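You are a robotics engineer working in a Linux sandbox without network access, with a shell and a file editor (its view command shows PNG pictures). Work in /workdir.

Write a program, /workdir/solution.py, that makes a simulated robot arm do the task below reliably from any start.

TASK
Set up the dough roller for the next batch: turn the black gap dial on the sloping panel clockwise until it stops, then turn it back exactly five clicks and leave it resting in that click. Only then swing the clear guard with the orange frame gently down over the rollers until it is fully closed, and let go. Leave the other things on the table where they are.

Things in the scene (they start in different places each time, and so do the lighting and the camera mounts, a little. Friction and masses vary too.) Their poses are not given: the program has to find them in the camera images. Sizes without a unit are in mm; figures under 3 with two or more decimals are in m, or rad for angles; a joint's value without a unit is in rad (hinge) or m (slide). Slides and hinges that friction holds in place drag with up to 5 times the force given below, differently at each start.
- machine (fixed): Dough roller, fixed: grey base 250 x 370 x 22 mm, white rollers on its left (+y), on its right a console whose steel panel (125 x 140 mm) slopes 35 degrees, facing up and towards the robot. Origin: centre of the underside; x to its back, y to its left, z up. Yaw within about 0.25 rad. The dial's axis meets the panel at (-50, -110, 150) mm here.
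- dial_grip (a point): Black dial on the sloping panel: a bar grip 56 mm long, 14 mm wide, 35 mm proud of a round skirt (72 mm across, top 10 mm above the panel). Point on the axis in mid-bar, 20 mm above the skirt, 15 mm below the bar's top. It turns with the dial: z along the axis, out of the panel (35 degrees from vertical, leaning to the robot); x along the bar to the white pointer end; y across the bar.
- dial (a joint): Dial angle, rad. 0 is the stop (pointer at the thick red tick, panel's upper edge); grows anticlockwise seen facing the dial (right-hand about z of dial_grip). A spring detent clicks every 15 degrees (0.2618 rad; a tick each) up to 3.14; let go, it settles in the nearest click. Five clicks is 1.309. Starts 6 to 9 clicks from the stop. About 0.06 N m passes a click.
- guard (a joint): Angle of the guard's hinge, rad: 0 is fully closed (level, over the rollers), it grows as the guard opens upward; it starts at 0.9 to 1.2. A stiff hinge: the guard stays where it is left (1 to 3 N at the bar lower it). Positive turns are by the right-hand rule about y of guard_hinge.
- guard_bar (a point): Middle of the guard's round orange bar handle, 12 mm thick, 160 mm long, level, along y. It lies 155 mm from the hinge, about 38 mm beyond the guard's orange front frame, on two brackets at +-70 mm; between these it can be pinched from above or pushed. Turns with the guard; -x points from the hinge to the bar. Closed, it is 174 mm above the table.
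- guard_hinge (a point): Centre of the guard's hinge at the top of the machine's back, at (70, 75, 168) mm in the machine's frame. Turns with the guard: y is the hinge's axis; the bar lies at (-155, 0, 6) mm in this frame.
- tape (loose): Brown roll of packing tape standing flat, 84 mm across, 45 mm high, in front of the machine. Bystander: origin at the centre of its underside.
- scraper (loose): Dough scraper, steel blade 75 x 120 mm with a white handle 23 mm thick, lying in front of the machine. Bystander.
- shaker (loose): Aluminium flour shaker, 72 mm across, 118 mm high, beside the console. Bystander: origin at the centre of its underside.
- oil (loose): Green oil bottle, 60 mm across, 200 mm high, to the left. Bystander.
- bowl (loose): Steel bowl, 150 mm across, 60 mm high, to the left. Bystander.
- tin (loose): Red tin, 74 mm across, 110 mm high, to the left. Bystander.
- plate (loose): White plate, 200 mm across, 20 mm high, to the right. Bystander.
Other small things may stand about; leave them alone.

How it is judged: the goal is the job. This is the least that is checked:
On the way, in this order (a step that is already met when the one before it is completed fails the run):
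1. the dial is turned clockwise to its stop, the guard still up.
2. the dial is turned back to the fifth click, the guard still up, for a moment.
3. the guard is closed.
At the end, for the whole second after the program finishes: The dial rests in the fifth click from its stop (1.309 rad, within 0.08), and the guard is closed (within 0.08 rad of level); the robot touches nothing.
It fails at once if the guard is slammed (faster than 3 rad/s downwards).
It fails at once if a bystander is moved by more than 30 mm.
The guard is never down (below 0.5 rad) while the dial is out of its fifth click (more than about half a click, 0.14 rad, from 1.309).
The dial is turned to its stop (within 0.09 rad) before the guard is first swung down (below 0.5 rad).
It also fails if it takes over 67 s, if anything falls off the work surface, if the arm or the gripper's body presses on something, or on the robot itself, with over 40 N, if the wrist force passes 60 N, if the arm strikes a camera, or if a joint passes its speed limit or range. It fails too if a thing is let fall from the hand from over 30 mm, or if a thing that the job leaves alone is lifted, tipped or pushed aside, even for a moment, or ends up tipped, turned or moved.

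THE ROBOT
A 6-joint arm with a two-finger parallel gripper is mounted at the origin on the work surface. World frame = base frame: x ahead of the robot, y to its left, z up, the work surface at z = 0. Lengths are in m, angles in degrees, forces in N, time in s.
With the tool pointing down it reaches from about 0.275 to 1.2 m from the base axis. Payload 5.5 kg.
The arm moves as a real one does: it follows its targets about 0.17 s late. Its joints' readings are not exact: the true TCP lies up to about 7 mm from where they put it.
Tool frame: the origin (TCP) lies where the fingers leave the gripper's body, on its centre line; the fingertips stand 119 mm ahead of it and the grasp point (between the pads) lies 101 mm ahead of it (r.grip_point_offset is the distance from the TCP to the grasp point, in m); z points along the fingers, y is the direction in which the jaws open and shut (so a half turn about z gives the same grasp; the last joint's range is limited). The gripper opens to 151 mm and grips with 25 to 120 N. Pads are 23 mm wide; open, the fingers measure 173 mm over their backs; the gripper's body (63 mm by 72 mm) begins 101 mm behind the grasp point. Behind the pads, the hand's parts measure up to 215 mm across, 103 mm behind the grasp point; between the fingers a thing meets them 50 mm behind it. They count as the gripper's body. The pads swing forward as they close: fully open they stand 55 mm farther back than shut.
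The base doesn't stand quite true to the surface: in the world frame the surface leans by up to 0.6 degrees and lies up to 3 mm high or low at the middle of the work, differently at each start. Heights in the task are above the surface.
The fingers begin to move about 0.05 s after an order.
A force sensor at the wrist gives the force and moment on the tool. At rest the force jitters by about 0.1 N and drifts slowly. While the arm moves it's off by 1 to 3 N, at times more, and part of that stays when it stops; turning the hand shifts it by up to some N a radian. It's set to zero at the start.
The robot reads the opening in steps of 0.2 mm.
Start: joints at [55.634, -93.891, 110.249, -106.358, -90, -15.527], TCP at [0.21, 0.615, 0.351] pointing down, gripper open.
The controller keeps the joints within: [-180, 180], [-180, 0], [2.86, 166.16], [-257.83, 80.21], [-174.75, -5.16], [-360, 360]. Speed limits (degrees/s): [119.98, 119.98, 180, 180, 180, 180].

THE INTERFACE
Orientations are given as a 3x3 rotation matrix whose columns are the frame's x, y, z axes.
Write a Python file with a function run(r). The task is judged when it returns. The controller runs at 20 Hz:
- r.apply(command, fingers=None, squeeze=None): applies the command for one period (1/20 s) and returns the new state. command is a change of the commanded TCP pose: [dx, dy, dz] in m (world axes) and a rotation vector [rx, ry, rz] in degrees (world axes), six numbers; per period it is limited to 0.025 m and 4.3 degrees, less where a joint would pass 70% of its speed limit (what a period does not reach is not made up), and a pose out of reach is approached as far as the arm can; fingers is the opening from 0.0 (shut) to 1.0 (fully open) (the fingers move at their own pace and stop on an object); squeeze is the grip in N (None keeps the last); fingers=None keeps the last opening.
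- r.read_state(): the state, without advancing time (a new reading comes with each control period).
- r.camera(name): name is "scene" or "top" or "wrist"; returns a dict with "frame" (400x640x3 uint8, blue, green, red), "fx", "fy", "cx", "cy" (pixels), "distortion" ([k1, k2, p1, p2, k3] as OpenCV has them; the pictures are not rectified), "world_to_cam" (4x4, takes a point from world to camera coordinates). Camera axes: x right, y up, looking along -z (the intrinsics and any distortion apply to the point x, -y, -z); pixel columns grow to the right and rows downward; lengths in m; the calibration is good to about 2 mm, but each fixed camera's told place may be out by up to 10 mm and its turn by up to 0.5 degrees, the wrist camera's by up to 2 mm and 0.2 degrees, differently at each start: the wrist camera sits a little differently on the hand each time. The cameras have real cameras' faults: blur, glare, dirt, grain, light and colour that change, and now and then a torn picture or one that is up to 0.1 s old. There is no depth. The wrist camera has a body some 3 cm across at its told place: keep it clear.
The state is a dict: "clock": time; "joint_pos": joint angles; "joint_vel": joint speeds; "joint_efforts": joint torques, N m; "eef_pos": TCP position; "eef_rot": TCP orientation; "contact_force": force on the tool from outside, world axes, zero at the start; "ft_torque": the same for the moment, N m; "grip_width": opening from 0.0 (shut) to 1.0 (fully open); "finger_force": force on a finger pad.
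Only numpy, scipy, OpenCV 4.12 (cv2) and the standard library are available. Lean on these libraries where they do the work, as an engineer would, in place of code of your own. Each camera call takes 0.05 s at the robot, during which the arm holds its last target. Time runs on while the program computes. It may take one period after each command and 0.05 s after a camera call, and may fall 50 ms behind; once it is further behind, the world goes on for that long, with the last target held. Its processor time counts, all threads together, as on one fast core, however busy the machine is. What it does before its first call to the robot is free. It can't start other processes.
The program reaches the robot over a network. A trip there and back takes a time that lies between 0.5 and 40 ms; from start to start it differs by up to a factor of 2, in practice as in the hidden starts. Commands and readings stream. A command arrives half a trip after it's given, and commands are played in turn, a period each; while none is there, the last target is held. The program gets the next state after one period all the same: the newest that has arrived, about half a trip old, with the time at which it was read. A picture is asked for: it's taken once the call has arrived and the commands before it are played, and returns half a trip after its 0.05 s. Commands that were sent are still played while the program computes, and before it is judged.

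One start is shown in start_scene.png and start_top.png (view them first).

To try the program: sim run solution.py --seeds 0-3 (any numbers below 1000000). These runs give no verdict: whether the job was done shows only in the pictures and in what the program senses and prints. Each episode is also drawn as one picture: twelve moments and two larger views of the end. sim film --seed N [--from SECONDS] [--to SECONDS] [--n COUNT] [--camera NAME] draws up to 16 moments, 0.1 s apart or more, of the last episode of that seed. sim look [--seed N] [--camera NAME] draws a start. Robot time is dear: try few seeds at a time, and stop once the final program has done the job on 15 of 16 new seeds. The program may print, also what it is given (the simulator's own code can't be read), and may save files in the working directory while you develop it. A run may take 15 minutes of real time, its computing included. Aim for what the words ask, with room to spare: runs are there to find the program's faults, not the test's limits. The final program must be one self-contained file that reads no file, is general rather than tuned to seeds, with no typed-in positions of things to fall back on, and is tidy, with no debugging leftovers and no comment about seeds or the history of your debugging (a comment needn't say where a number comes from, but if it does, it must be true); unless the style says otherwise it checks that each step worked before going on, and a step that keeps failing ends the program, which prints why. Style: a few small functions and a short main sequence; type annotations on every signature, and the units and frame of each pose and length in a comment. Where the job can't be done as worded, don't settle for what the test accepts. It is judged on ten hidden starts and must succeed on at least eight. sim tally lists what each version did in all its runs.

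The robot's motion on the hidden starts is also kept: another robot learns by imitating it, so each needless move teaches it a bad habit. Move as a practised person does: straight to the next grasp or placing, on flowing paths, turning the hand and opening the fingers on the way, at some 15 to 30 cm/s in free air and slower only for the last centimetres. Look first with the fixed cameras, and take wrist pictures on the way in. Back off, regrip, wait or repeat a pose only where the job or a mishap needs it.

View /workdir/start_scene.png

View /workdir/start_top.png

```bash
cd /workdir; ls -la; sim --help; sim run --help; sim look --help; sim film --help; nproc; python3 -c "import matplotlib; print(1)"
```

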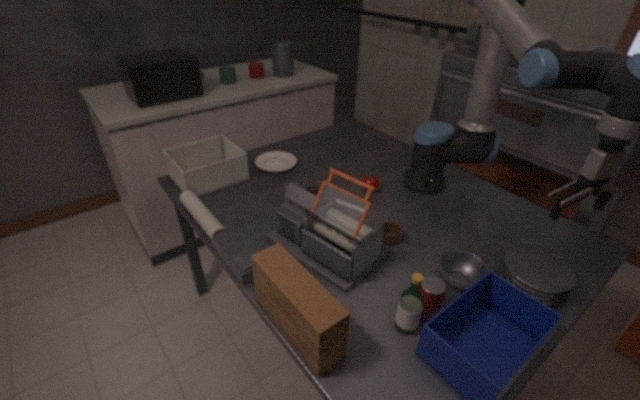

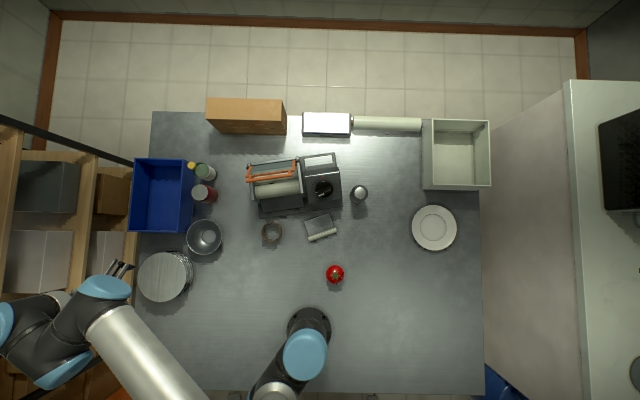

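```text
total 704
drwxr-xr-x  3 agent agent   4096 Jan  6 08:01 .
drwxr-xr-x 23 root  root    4096 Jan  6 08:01 ..
drwxr-xr-x  2 agent agent   4096 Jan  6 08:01 pics
-rw-r--r--  1 agent agent 432387 Jan  1  1970 start_scene.png
-rw-r--r--  1 agent agent 273041 Jan  1  1970 start_top.png
usage: sim [-h] {run,look,film,tally} ...

positional arguments:
  {run,look,film,tally}

options:
  -h, --help            show this help message and exit
usage: sim run [-h] [--seeds SEEDS] [--film] program

positional arguments:
  program

options:
  -h, --help     show this help message and exit
  --seeds SEEDS
  --film
usage: sim look [-h] [--seed SEED] [--camera CAMERA]

options:
  -h, --help       show this help message and exit
  --seed SEED
  --camera CAMERA
usage: sim film [-h] [--seed SEED] [--from START] [--to STOP] [--n N]
                [--camera CAMERA]

options:
  -h, --help       show this help message and exit
  --seed SEED
  --from START
  --to STOP
  --n N
  --camera CAMERA
4
Traceback (most recent call last):
  File "<string>", line 1, in <module>
    import matplotlib; print(1)
    ^^^^^^^^^^^^^^^^^
ModuleNotFoundError: No module named 'matplotlib'
```

```bash
cd /workdir; for s in 1 2 3; do sim look --seed $s --camera top; done; sim look --seed 1 --camera wrist; sim look --seed 1; ls pics; sim tally; python3 -c "
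import cv2
for n,(x,y,w,h) in dict(top=(220,120,180,140),scene=(240,150,180,140)).items():
    im=cv2.imread(f'start_{n}.png')[y:y+h,x:x+w]
    cv2.imwrite(f'/tmp/z_{n}.png',cv2.resize(im,None,fx=6,fy=6,interpolation=cv2.INTER_CUBIC))
"
```

View /tmp/z_top.png

View /tmp/z_scene.png

```text
picture: /workdir/pics/look_1.png
picture: /workdir/pics/look_2.png
picture: /workdir/pics/look_3.png
picture: /workdir/pics/look_4.png
picture: /workdir/pics/look_5.png
look_1.png
look_2.png
look_3.png
look_4.png
look_5.png
no runs yet
```

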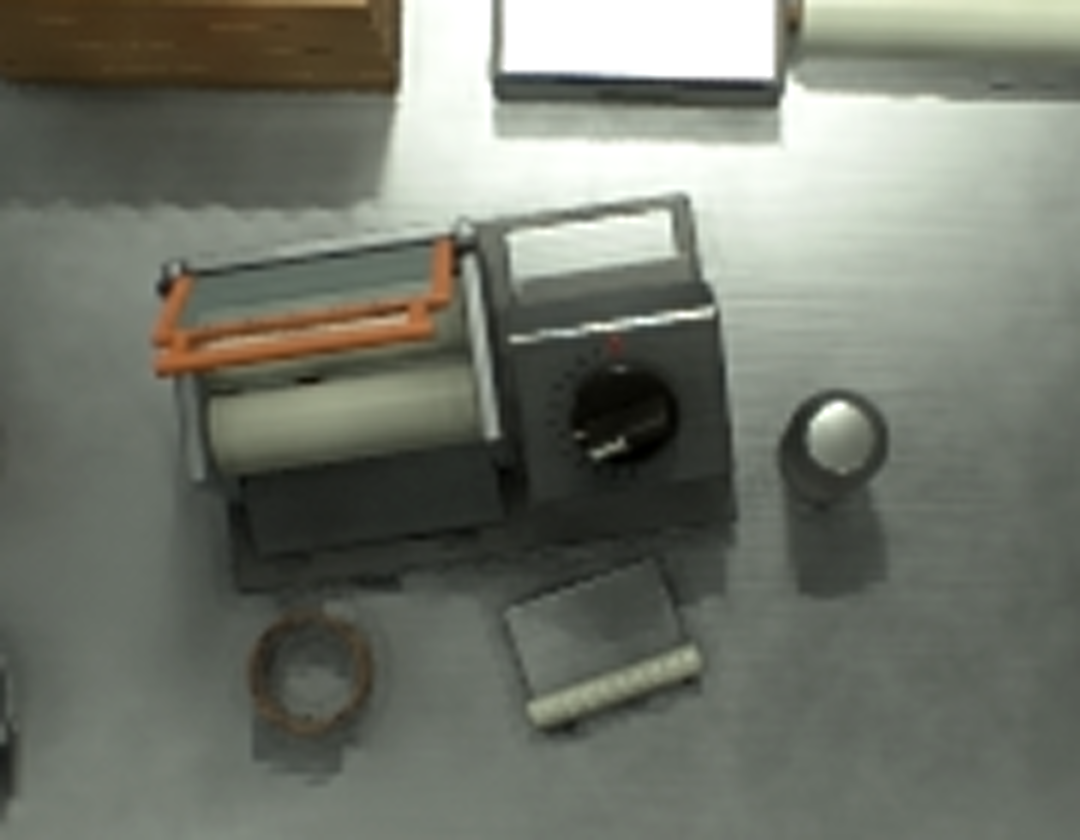

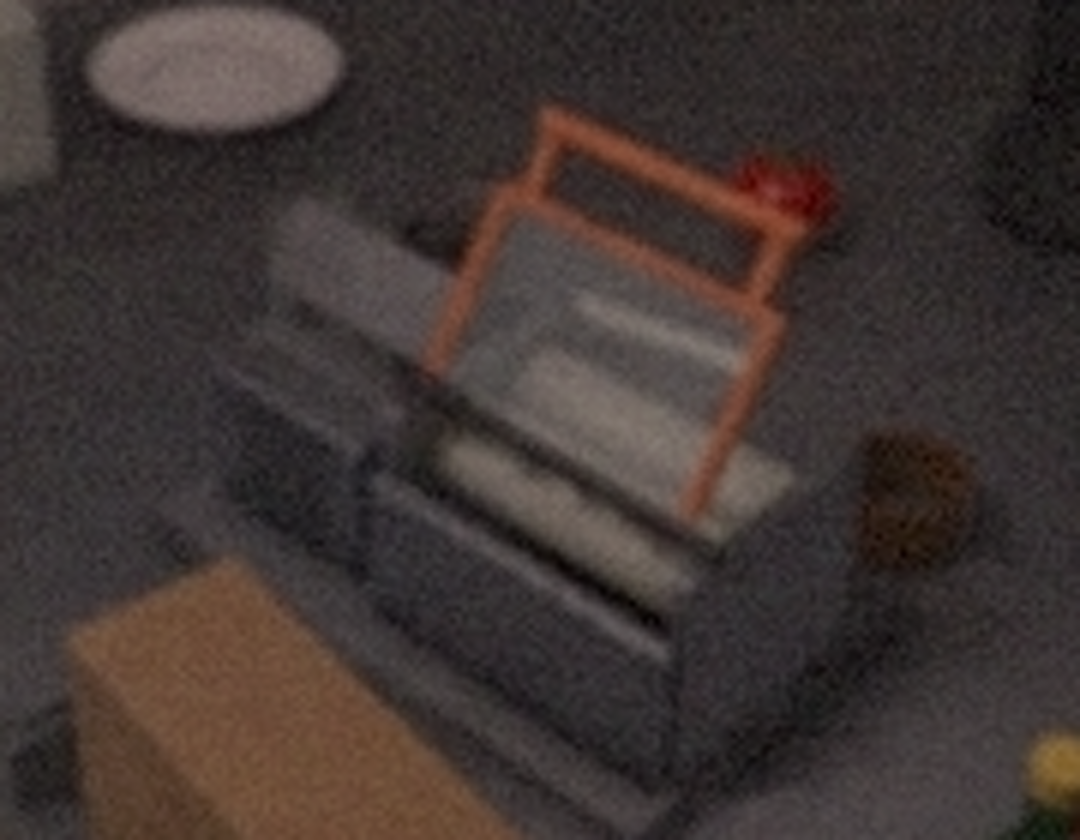

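```bash
cd /workdir; python3 -c "
import cv2,numpy as np
ims=[cv2.imread(f'pics/look_{i}.png') for i in range(1,6)]
print([i.shape for i in ims])
ims=[cv2.resize(i,(640,400)) for i in ims]
ims.append(ims[0]*0)
cv2.imwrite('/tmp/m.png',np.vstack([np.hstack(ims[i:i+2]) for i in (0,2,4)]))
"
```

View /tmp/m.png

```text
[(400, 640, 3), (400, 640, 3), (400, 640, 3), (400, 640, 3), (400, 640, 3)]
```

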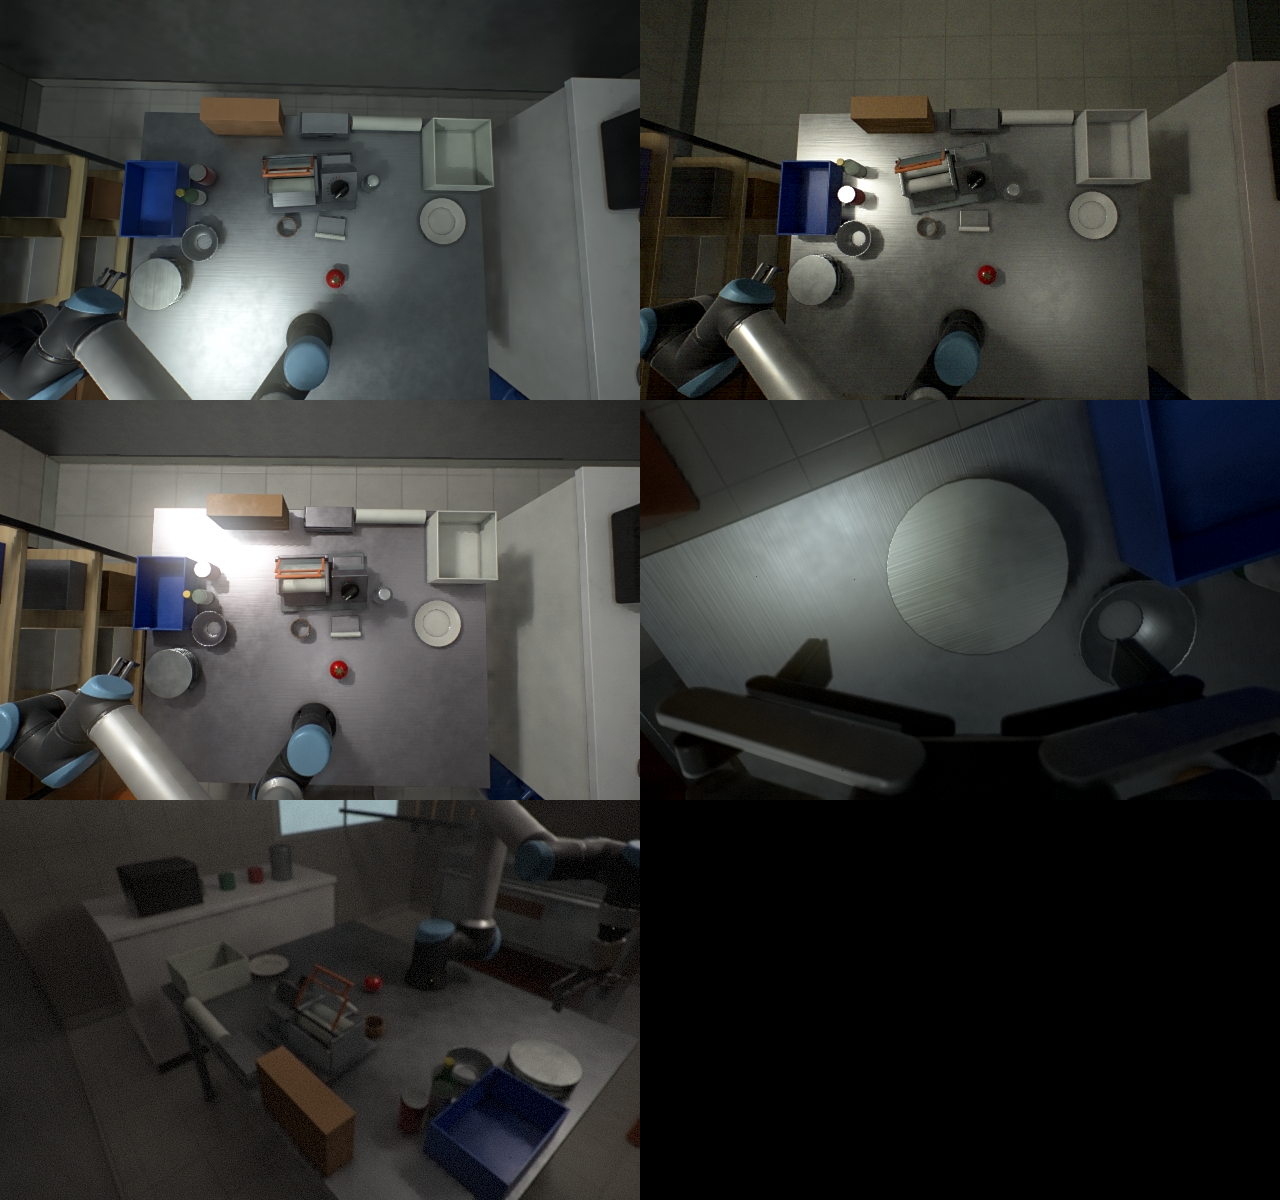

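```bash
cd /workdir; mkdir -p dev data; cat > dev/grab.py <<'E'
import pickle, time, numpy as np
def run(r):
    d={'state':r.read_state(),'off':r.grip_point_offset}
    for n in ('top','scene'): d[n]=[r.camera(n) for _ in range(3)]
    d['wrist']=[r.camera('wrist')]
    import os
    k=len([f for f in os.listdir('data') if f.startswith('g')])
    name='data/g_%d.pkl'%(int(d['top'][0]['world_to_cam'][0,3]*1e6)%1000000)
    pickle.dump(d,open(name,'wb')); print(name)
    if k==0:
        np.set_printoptions(precision=4,suppress=True)
        print(d['state'],d['off'],[a for a in dir(r) if a[0]!='_'])
        for n in ('top','scene','wrist'): print(n,{a:b for a,b in d[n][0].items() if a!='frame'}, np.linalg.inv(d[n][0]['world_to_cam']))
E
time sim run dev/grab.py --seeds 0-7; ls data pics
```

```text
seed 0: ran (1.79 s)
  peaks (forces smoothed over 0.04 s; joint_speed as a share of its limit): {'wrist_N': 0.05, 'joint_speed': 0.0}
  printed:
    data/g_944864.pkl
seed 1: ran (1.85 s)
  peaks (forces smoothed over 0.04 s; joint_speed as a share of its limit): {'wrist_N': 0.03, 'joint_speed': 0.0}
  printed:
    data/g_934661.pkl
seed 2: ran (1.8 s)
  peaks (forces smoothed over 0.04 s; joint_speed as a share of its limit): {'wrist_N': 0.04, 'joint_speed': 0.0}
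  printed:
    data/g_978314.pkl
seed 3: ran (1.77 s)
  peaks (forces smoothed over 0.04 s; joint_speed as a share of its limit): {'wrist_N': 0.03, 'joint_speed': 0.0}
  printed:
    data/g_932690.pkl
    {'clock': 0.0, 'joint_pos': array([  55.6353,  -93.89  ,  110.2482, -106.3579,  -89.9969,  -15.5272]), 'joint_vel': array([-0.0566,  0.0372, -0.0074,  0.0718, -0.0549, -0.0389]), 'joint_efforts': array([  0.5247, -40.8767, -47.1765,  -4.5214,   0.0387,  -0.0032]), 'eef_pos': array([0.2099, 0.6152, 0.3507]), 'eef_rot': array([[ 0.3229,  0.9464, -0.    ],
           [ 0.9464, -0.3229,  0.    ],
           [ 0.    , -0.0001, -1.    ]]), 'contact_force': array([0., 0., 0.]), 'ft_torque': array([-0.0114,  0.0018,  0.0087]), 'finger_force': 0.0, 'grip_width': 1.0000663129973475} 0.1007 ['Unreachable', 'apply', 'camera', 'grip_point_offset', 'read_state']
    top {'fx': 290.24444444444447, 'fy': 290.24444444444447, 'cx': 327.53333333333336, 'cy': 199.10555555555555, 'distortion': array([0., 0., 0., 0., 0.]), 'world_to_cam': array([[ 0.0151, -0.9999, -0.0056, -0.0673],
           [ 0.997 ,  0.0146,  0.0759, -0.5379],
           [-0.0758, -0.0067,  0.9971, -1.2495],
           [ 0.    ,  0.    ,  0.    ,  1.    ]])} [[ 0.0151  0.997  -0.0758  0.4426]
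     [-0.9999  0.0146 -0.0067 -0.0678]
     [-0.0056  0.0759  0.9971  1.2863]
     [ 0.      0.      0.      1.    ]]
    scene {'fx': 358.1666666666667, 'fy': 358.00000000000006, 'cx': 320.3333333333333, 'cy': 199.83333333333334, 'distortion': array([-0.028 ,  0.0185,  0.    ,  0.    ,  0.    ]), 'world_to_cam': array([[-0.7855,  0.6188, -0.0111,  0.4818],
           [-0.344 , -0.4217,  0.8389,  0.0496],
           [ 0.5144,  0.6628,  0.5441, -1.6245],
           [ 0.    ,  0.    ,  0.    ,  1.    ]])} [[-0.7855 -0.344   0.5144  1.2312]
     [ 0.6188 -0.4217  0.6628  0.7995]
     [-0.0111  0.8389  0.5441  0.8476]
     [ 0.      0.      0.      1.    ]]
    wrist {'fx': 358.9333333333334, 'fy': 359.72222222222223, 'cx': 319.5, 'cy': 199.5, 'distortion': array([-0.0602,  0.06  ,  0.    ,  0.    ,  0.    ]), 'world_to_cam': array([[ 0.9462, -0.3235,  0.0003,  0.0093],
           [ 0.3036,  0.8877, -0.3461, -0.5407],
           [ 0.1117,  0.3276,  0.9382, -0.6857],
           [ 0.    ,  0.    ,  0.    ,  1.    ]])} [[ 0.9462  0.3036  0.1117  0.2319]
     [-0.3235  0.8877  0.3276  0.7076]
     [ 0.0003 -0.3461  0.9382  0.4562]
     [ 0.      0.      0.      1.    ]]
seed 4: ran (1.77 s)
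  peaks (forces smoothed over 0.04 s; joint_speed as a share of its limit): {'wrist_N': 0.04, 'joint_speed': 0.0}
  printed:
    data/g_957976.pkl
seed 5: ran (1.81 s)
  peaks (forces smoothed over 0.04 s; joint_speed as a share of its limit): {'wrist_N': 0.04, 'joint_speed': 0.0}
  printed:
    data/g_944080.pkl
seed 6: ran (1.83 s)
  peaks (forces smoothed over 0.04 s; joint_speed as a share of its limit): {'wrist_N': 0.04, 'joint_speed': 0.0}
  printed:
    data/g_925668.pkl
seed 7: ran (1.86 s)
  peaks (forces smoothed over 0.04 s; joint_speed as a share of its limit): {'wrist_N': 0.03, 'joint_speed': 0.0}
  printed:
    data/g_950364.pkl
8 run
data:
g_925668.pkl
g_932690.pkl
g_934661.pkl
g_944080.pkl
g_944864.pkl
g_950364.pkl
g_957976.pkl
g_978314.pkl

pics:
look_1.png
look_2.png
look_3.png
look_4.png
look_5.png

real	0m20.748s
user	0m0.031s
sys	0m0.017s
```

```bash
cd /workdir; i=0; for k in 944864 934661 978314 932690 957976 944080 925668 950364; do mv data/g_$k.pkl data/s$i.pkl; i=$((i+1)); done
cat > dev/v1.py <<'E'
import pickle,cv2,numpy as np
np.set_printoptions(precision=4,suppress=True)
def proj(c,P):
    q=P@c['world_to_cam'][:3,:3].T+c['world_to_cam'][:3,3]
    x=q[:,0]/-q[:,2]; y=q[:,1]/q[:,2]; r2=x*x+y*y; k=c['distortion']; f=1+k[0]*r2+k[1]*r2*r2
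    return np.c_[c['fx']*x*f+c['cx'],c['fy']*y*f+c['cy']]
T=[];S=[]
for s in range(8):
    d=pickle.load(open(f'data/s{s}.pkl','rb'))
    st=d['state'];H=np.eye(4);H[:3,:3]=st['eef_rot'];H[:3,3]=st['eef_pos']
    print((np.linalg.inv(H)@np.linalg.inv(d['wrist'][0]['world_to_cam']))[:3].ravel())
    for n,L in(('top',T),('scene',S)):
        c=d[n][0];u,v=proj(c,np.array([[.62,0.02,.17]]))[0].astype(int)
        im=c['frame'][v-60:v+60,u-80:u+80]
        L.append(cv2.resize(im,None,fx=3,fy=3,interpolation=cv2.INTER_CUBIC))
A=T+S
cv2.imwrite('/tmp/m.png',np.vstack([np.hstack(A[i:i+4]) for i in range(0,16,4)]))
E
python3 dev/v1.py
```

View /tmp/m.png

```text
[-0.0007  0.9382  0.3461  0.0946  1.      0.0007 -0.0001 -0.009  -0.0003
  0.3461 -0.9382 -0.1055]
[-0.0006  0.9382  0.3461  0.0946  1.      0.0007 -0.0001 -0.009  -0.0003
  0.3461 -0.9382 -0.1055]
[-0.0006  0.9382  0.346   0.0946  1.      0.0007 -0.     -0.009  -0.0003
  0.346  -0.9382 -0.1055]
[-0.0006  0.9382  0.3461  0.0946  1.      0.0007 -0.0001 -0.009  -0.0003
  0.3461 -0.9382 -0.1055]
[-0.0006  0.9382  0.346   0.0946  1.      0.0007 -0.0001 -0.009  -0.0003
  0.346  -0.9382 -0.1055]
[-0.0007  0.9382  0.3462  0.0946  1.      0.0007 -0.     -0.009  -0.0003
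  0.3462 -0.9382 -0.1055]
[-0.0005  0.9382  0.3461  0.0946  1.      0.0006 -0.     -0.009  -0.0002
  0.3461 -0.9382 -0.1055]
[-0.0006  0.9382  0.3461  0.0946  1.      0.0007 -0.0001 -0.009  -0.0003
  0.3461 -0.9382 -0.1055]
```

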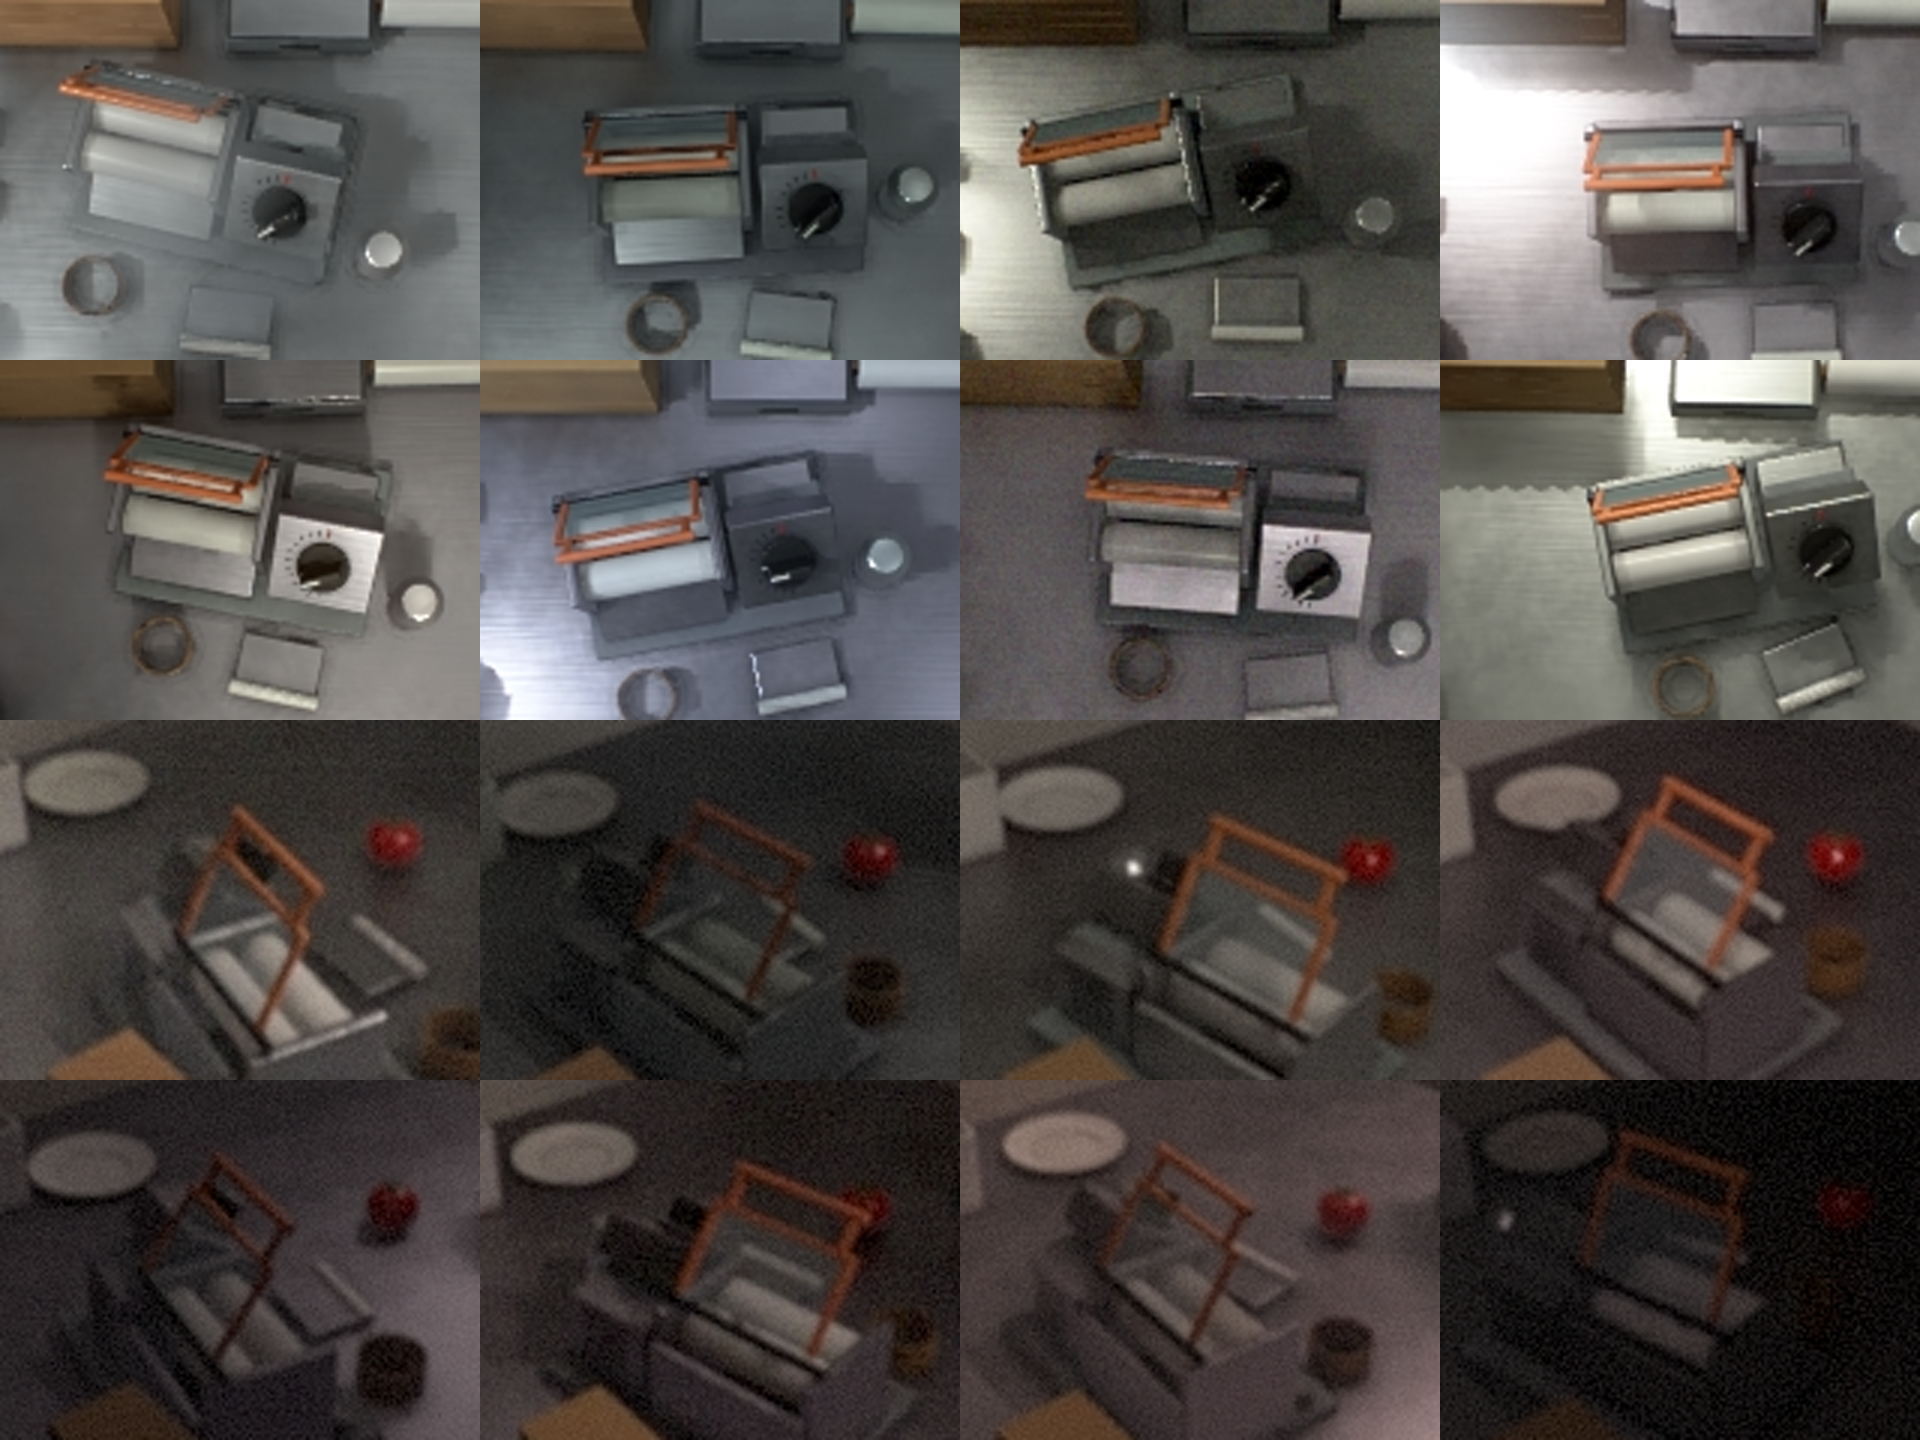

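```bash
cd /workdir; cat > dev/fx.py <<'E'
import pickle,cv2,time,numpy as np
from scipy.optimize import minimize
from scipy.spatial.transform import Rotation as Ro
np.set_printoptions(precision=4,suppress=True,linewidth=150)
def proj(c,P):
    q=P@c['world_to_cam'][:3,:3].T+c['world_to_cam'][:3,3]
    x=q[...,0]/-q[...,2]; y=q[...,1]/q[...,2]; r2=x*x+y*y; k=c['distortion']; f=1+k[0]*r2+k[1]*r2*r2
    return np.stack([c['fx']*x*f+c['cx'],c['fy']*y*f+c['cy']],-1)
def samp(im,uv):
    from scipy.ndimage import map_coordinates
    return map_coordinates(im,[uv[...,1],uv[...,0]],order=1)
def seg(a,b,n): return np.linspace(a,b,n)
W=.088
G=np.vstack([seg((-.155,-.077,.006),(-.155,.077,.006),16),seg((-.117,-W,0),(-.117,W,0),16),seg((-.11,-W,0),(-.015,-W,0),10),seg((-.11,W,0),(-.015,W,0),10),seg((-.145,-.07,.003),(-.125,-.07,.003),2),seg((-.145,.07,.003),(-.125,.07,.003),2)])
def guard(p):
    return world(p,Ro.from_rotvec([0,p[3],0]).apply(G)+[.07,.075,.168])
def world(p,P): return Ro.from_rotvec([0,0,p[2]]).apply(P)+[p[0],p[1],0]
def orange(f,k=9):
    f=cv2.GaussianBlur(f.astype(np.float32),(0,0),.8);b,g,r=cv2.split(f)
    s=np.minimum(r-g,3*(g-b)+.3*(r-g)+5)
    return np.maximum(cv2.morphologyEx(np.maximum(s,0),cv2.MORPH_TOPHAT,np.ones((k,k))),0)
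if __name__=='__main__':
  T=[];S=[];O=[]
  for s in range(8):
    d=pickle.load(open(f'data/s{s}.pkl','rb'))
    cs=[d['top'][0],d['scene'][0]];ms=[orange(c['frame']) for c in cs]
    O.append(np.hstack([cv2.resize(np.clip(m*4,0,255).astype('u1'),None,fx=.75,fy=.75) for m in ms]))
    from scipy.optimize import differential_evolution as de
    def cost(p,ms): return -sum(np.sqrt(samp(m,proj(c,guard(p)))).mean() for c,m in zip(cs,ms))
    mb=[cv2.GaussianBlur(m,(0,0),2) for m in ms]
    p=de(cost,[(.5,.75),(-.1,.1),(-.3,.3),(.85,1.25)],args=(mb,),seed=0,popsize=15,maxiter=40).x
    print(s,p,world(p,[-.05,-.11,.15]))
    for c,L in zip(cs,(T,S)):
        u,v=proj(c,world(p,[0,0.0,.2])).astype(int)
        im=cv2.resize(c['frame'][v-45:v+45,u-60:u+60],None,fx=4,fy=4,interpolation=cv2.INTER_CUBIC)
        for a in proj(c,np.vstack([guard(p),world(p,[-.0557,-.11,.158])])): cv2.circle(im,tuple(np.round((a-[u-60,v-45]+.5)*4-.5).astype(int)),1,(0,255,0),-1)
        L.append(im)
  A=T+S
  cv2.imwrite('/tmp/m.png',np.vstack([np.hstack(A[i:i+4]) for i in range(0,16,4)]))
  cv2.imwrite('/tmp/o.png',np.vstack([np.hstack(O[i:i+2]) for i in range(0,8,2)]))
E
python3 dev/fx.py
```

View /tmp/m.png

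View /tmp/o.png

```text
0 [ 0.6509  0.0676 -0.2008  1.2252] [ 0.58   -0.0302  0.15  ]
1 [0.6518 0.0092 0.0644 0.8575] [ 0.609  -0.1038  0.15  ]
2 [0.6428 0.0658 0.1922 1.1291] [ 0.6147 -0.0518  0.15  ]
3 [ 0.6204 -0.0315  0.0323  0.904 ] [ 0.574  -0.1431  0.15  ]
4 [ 0.6589  0.011  -0.1843  1.0312] [ 0.5896 -0.088   0.15  ]
5 [0.6325 0.0472 0.2203 0.937 ] [ 0.6077 -0.0711  0.15  ]
6 [ 0.651  -0.0182 -0.0406  1.0046] [ 0.5966 -0.126   0.15  ]
7 [ 0.6388 -0.0451  0.2247  1.1821] [ 0.6146 -0.1635  0.15  ]
```

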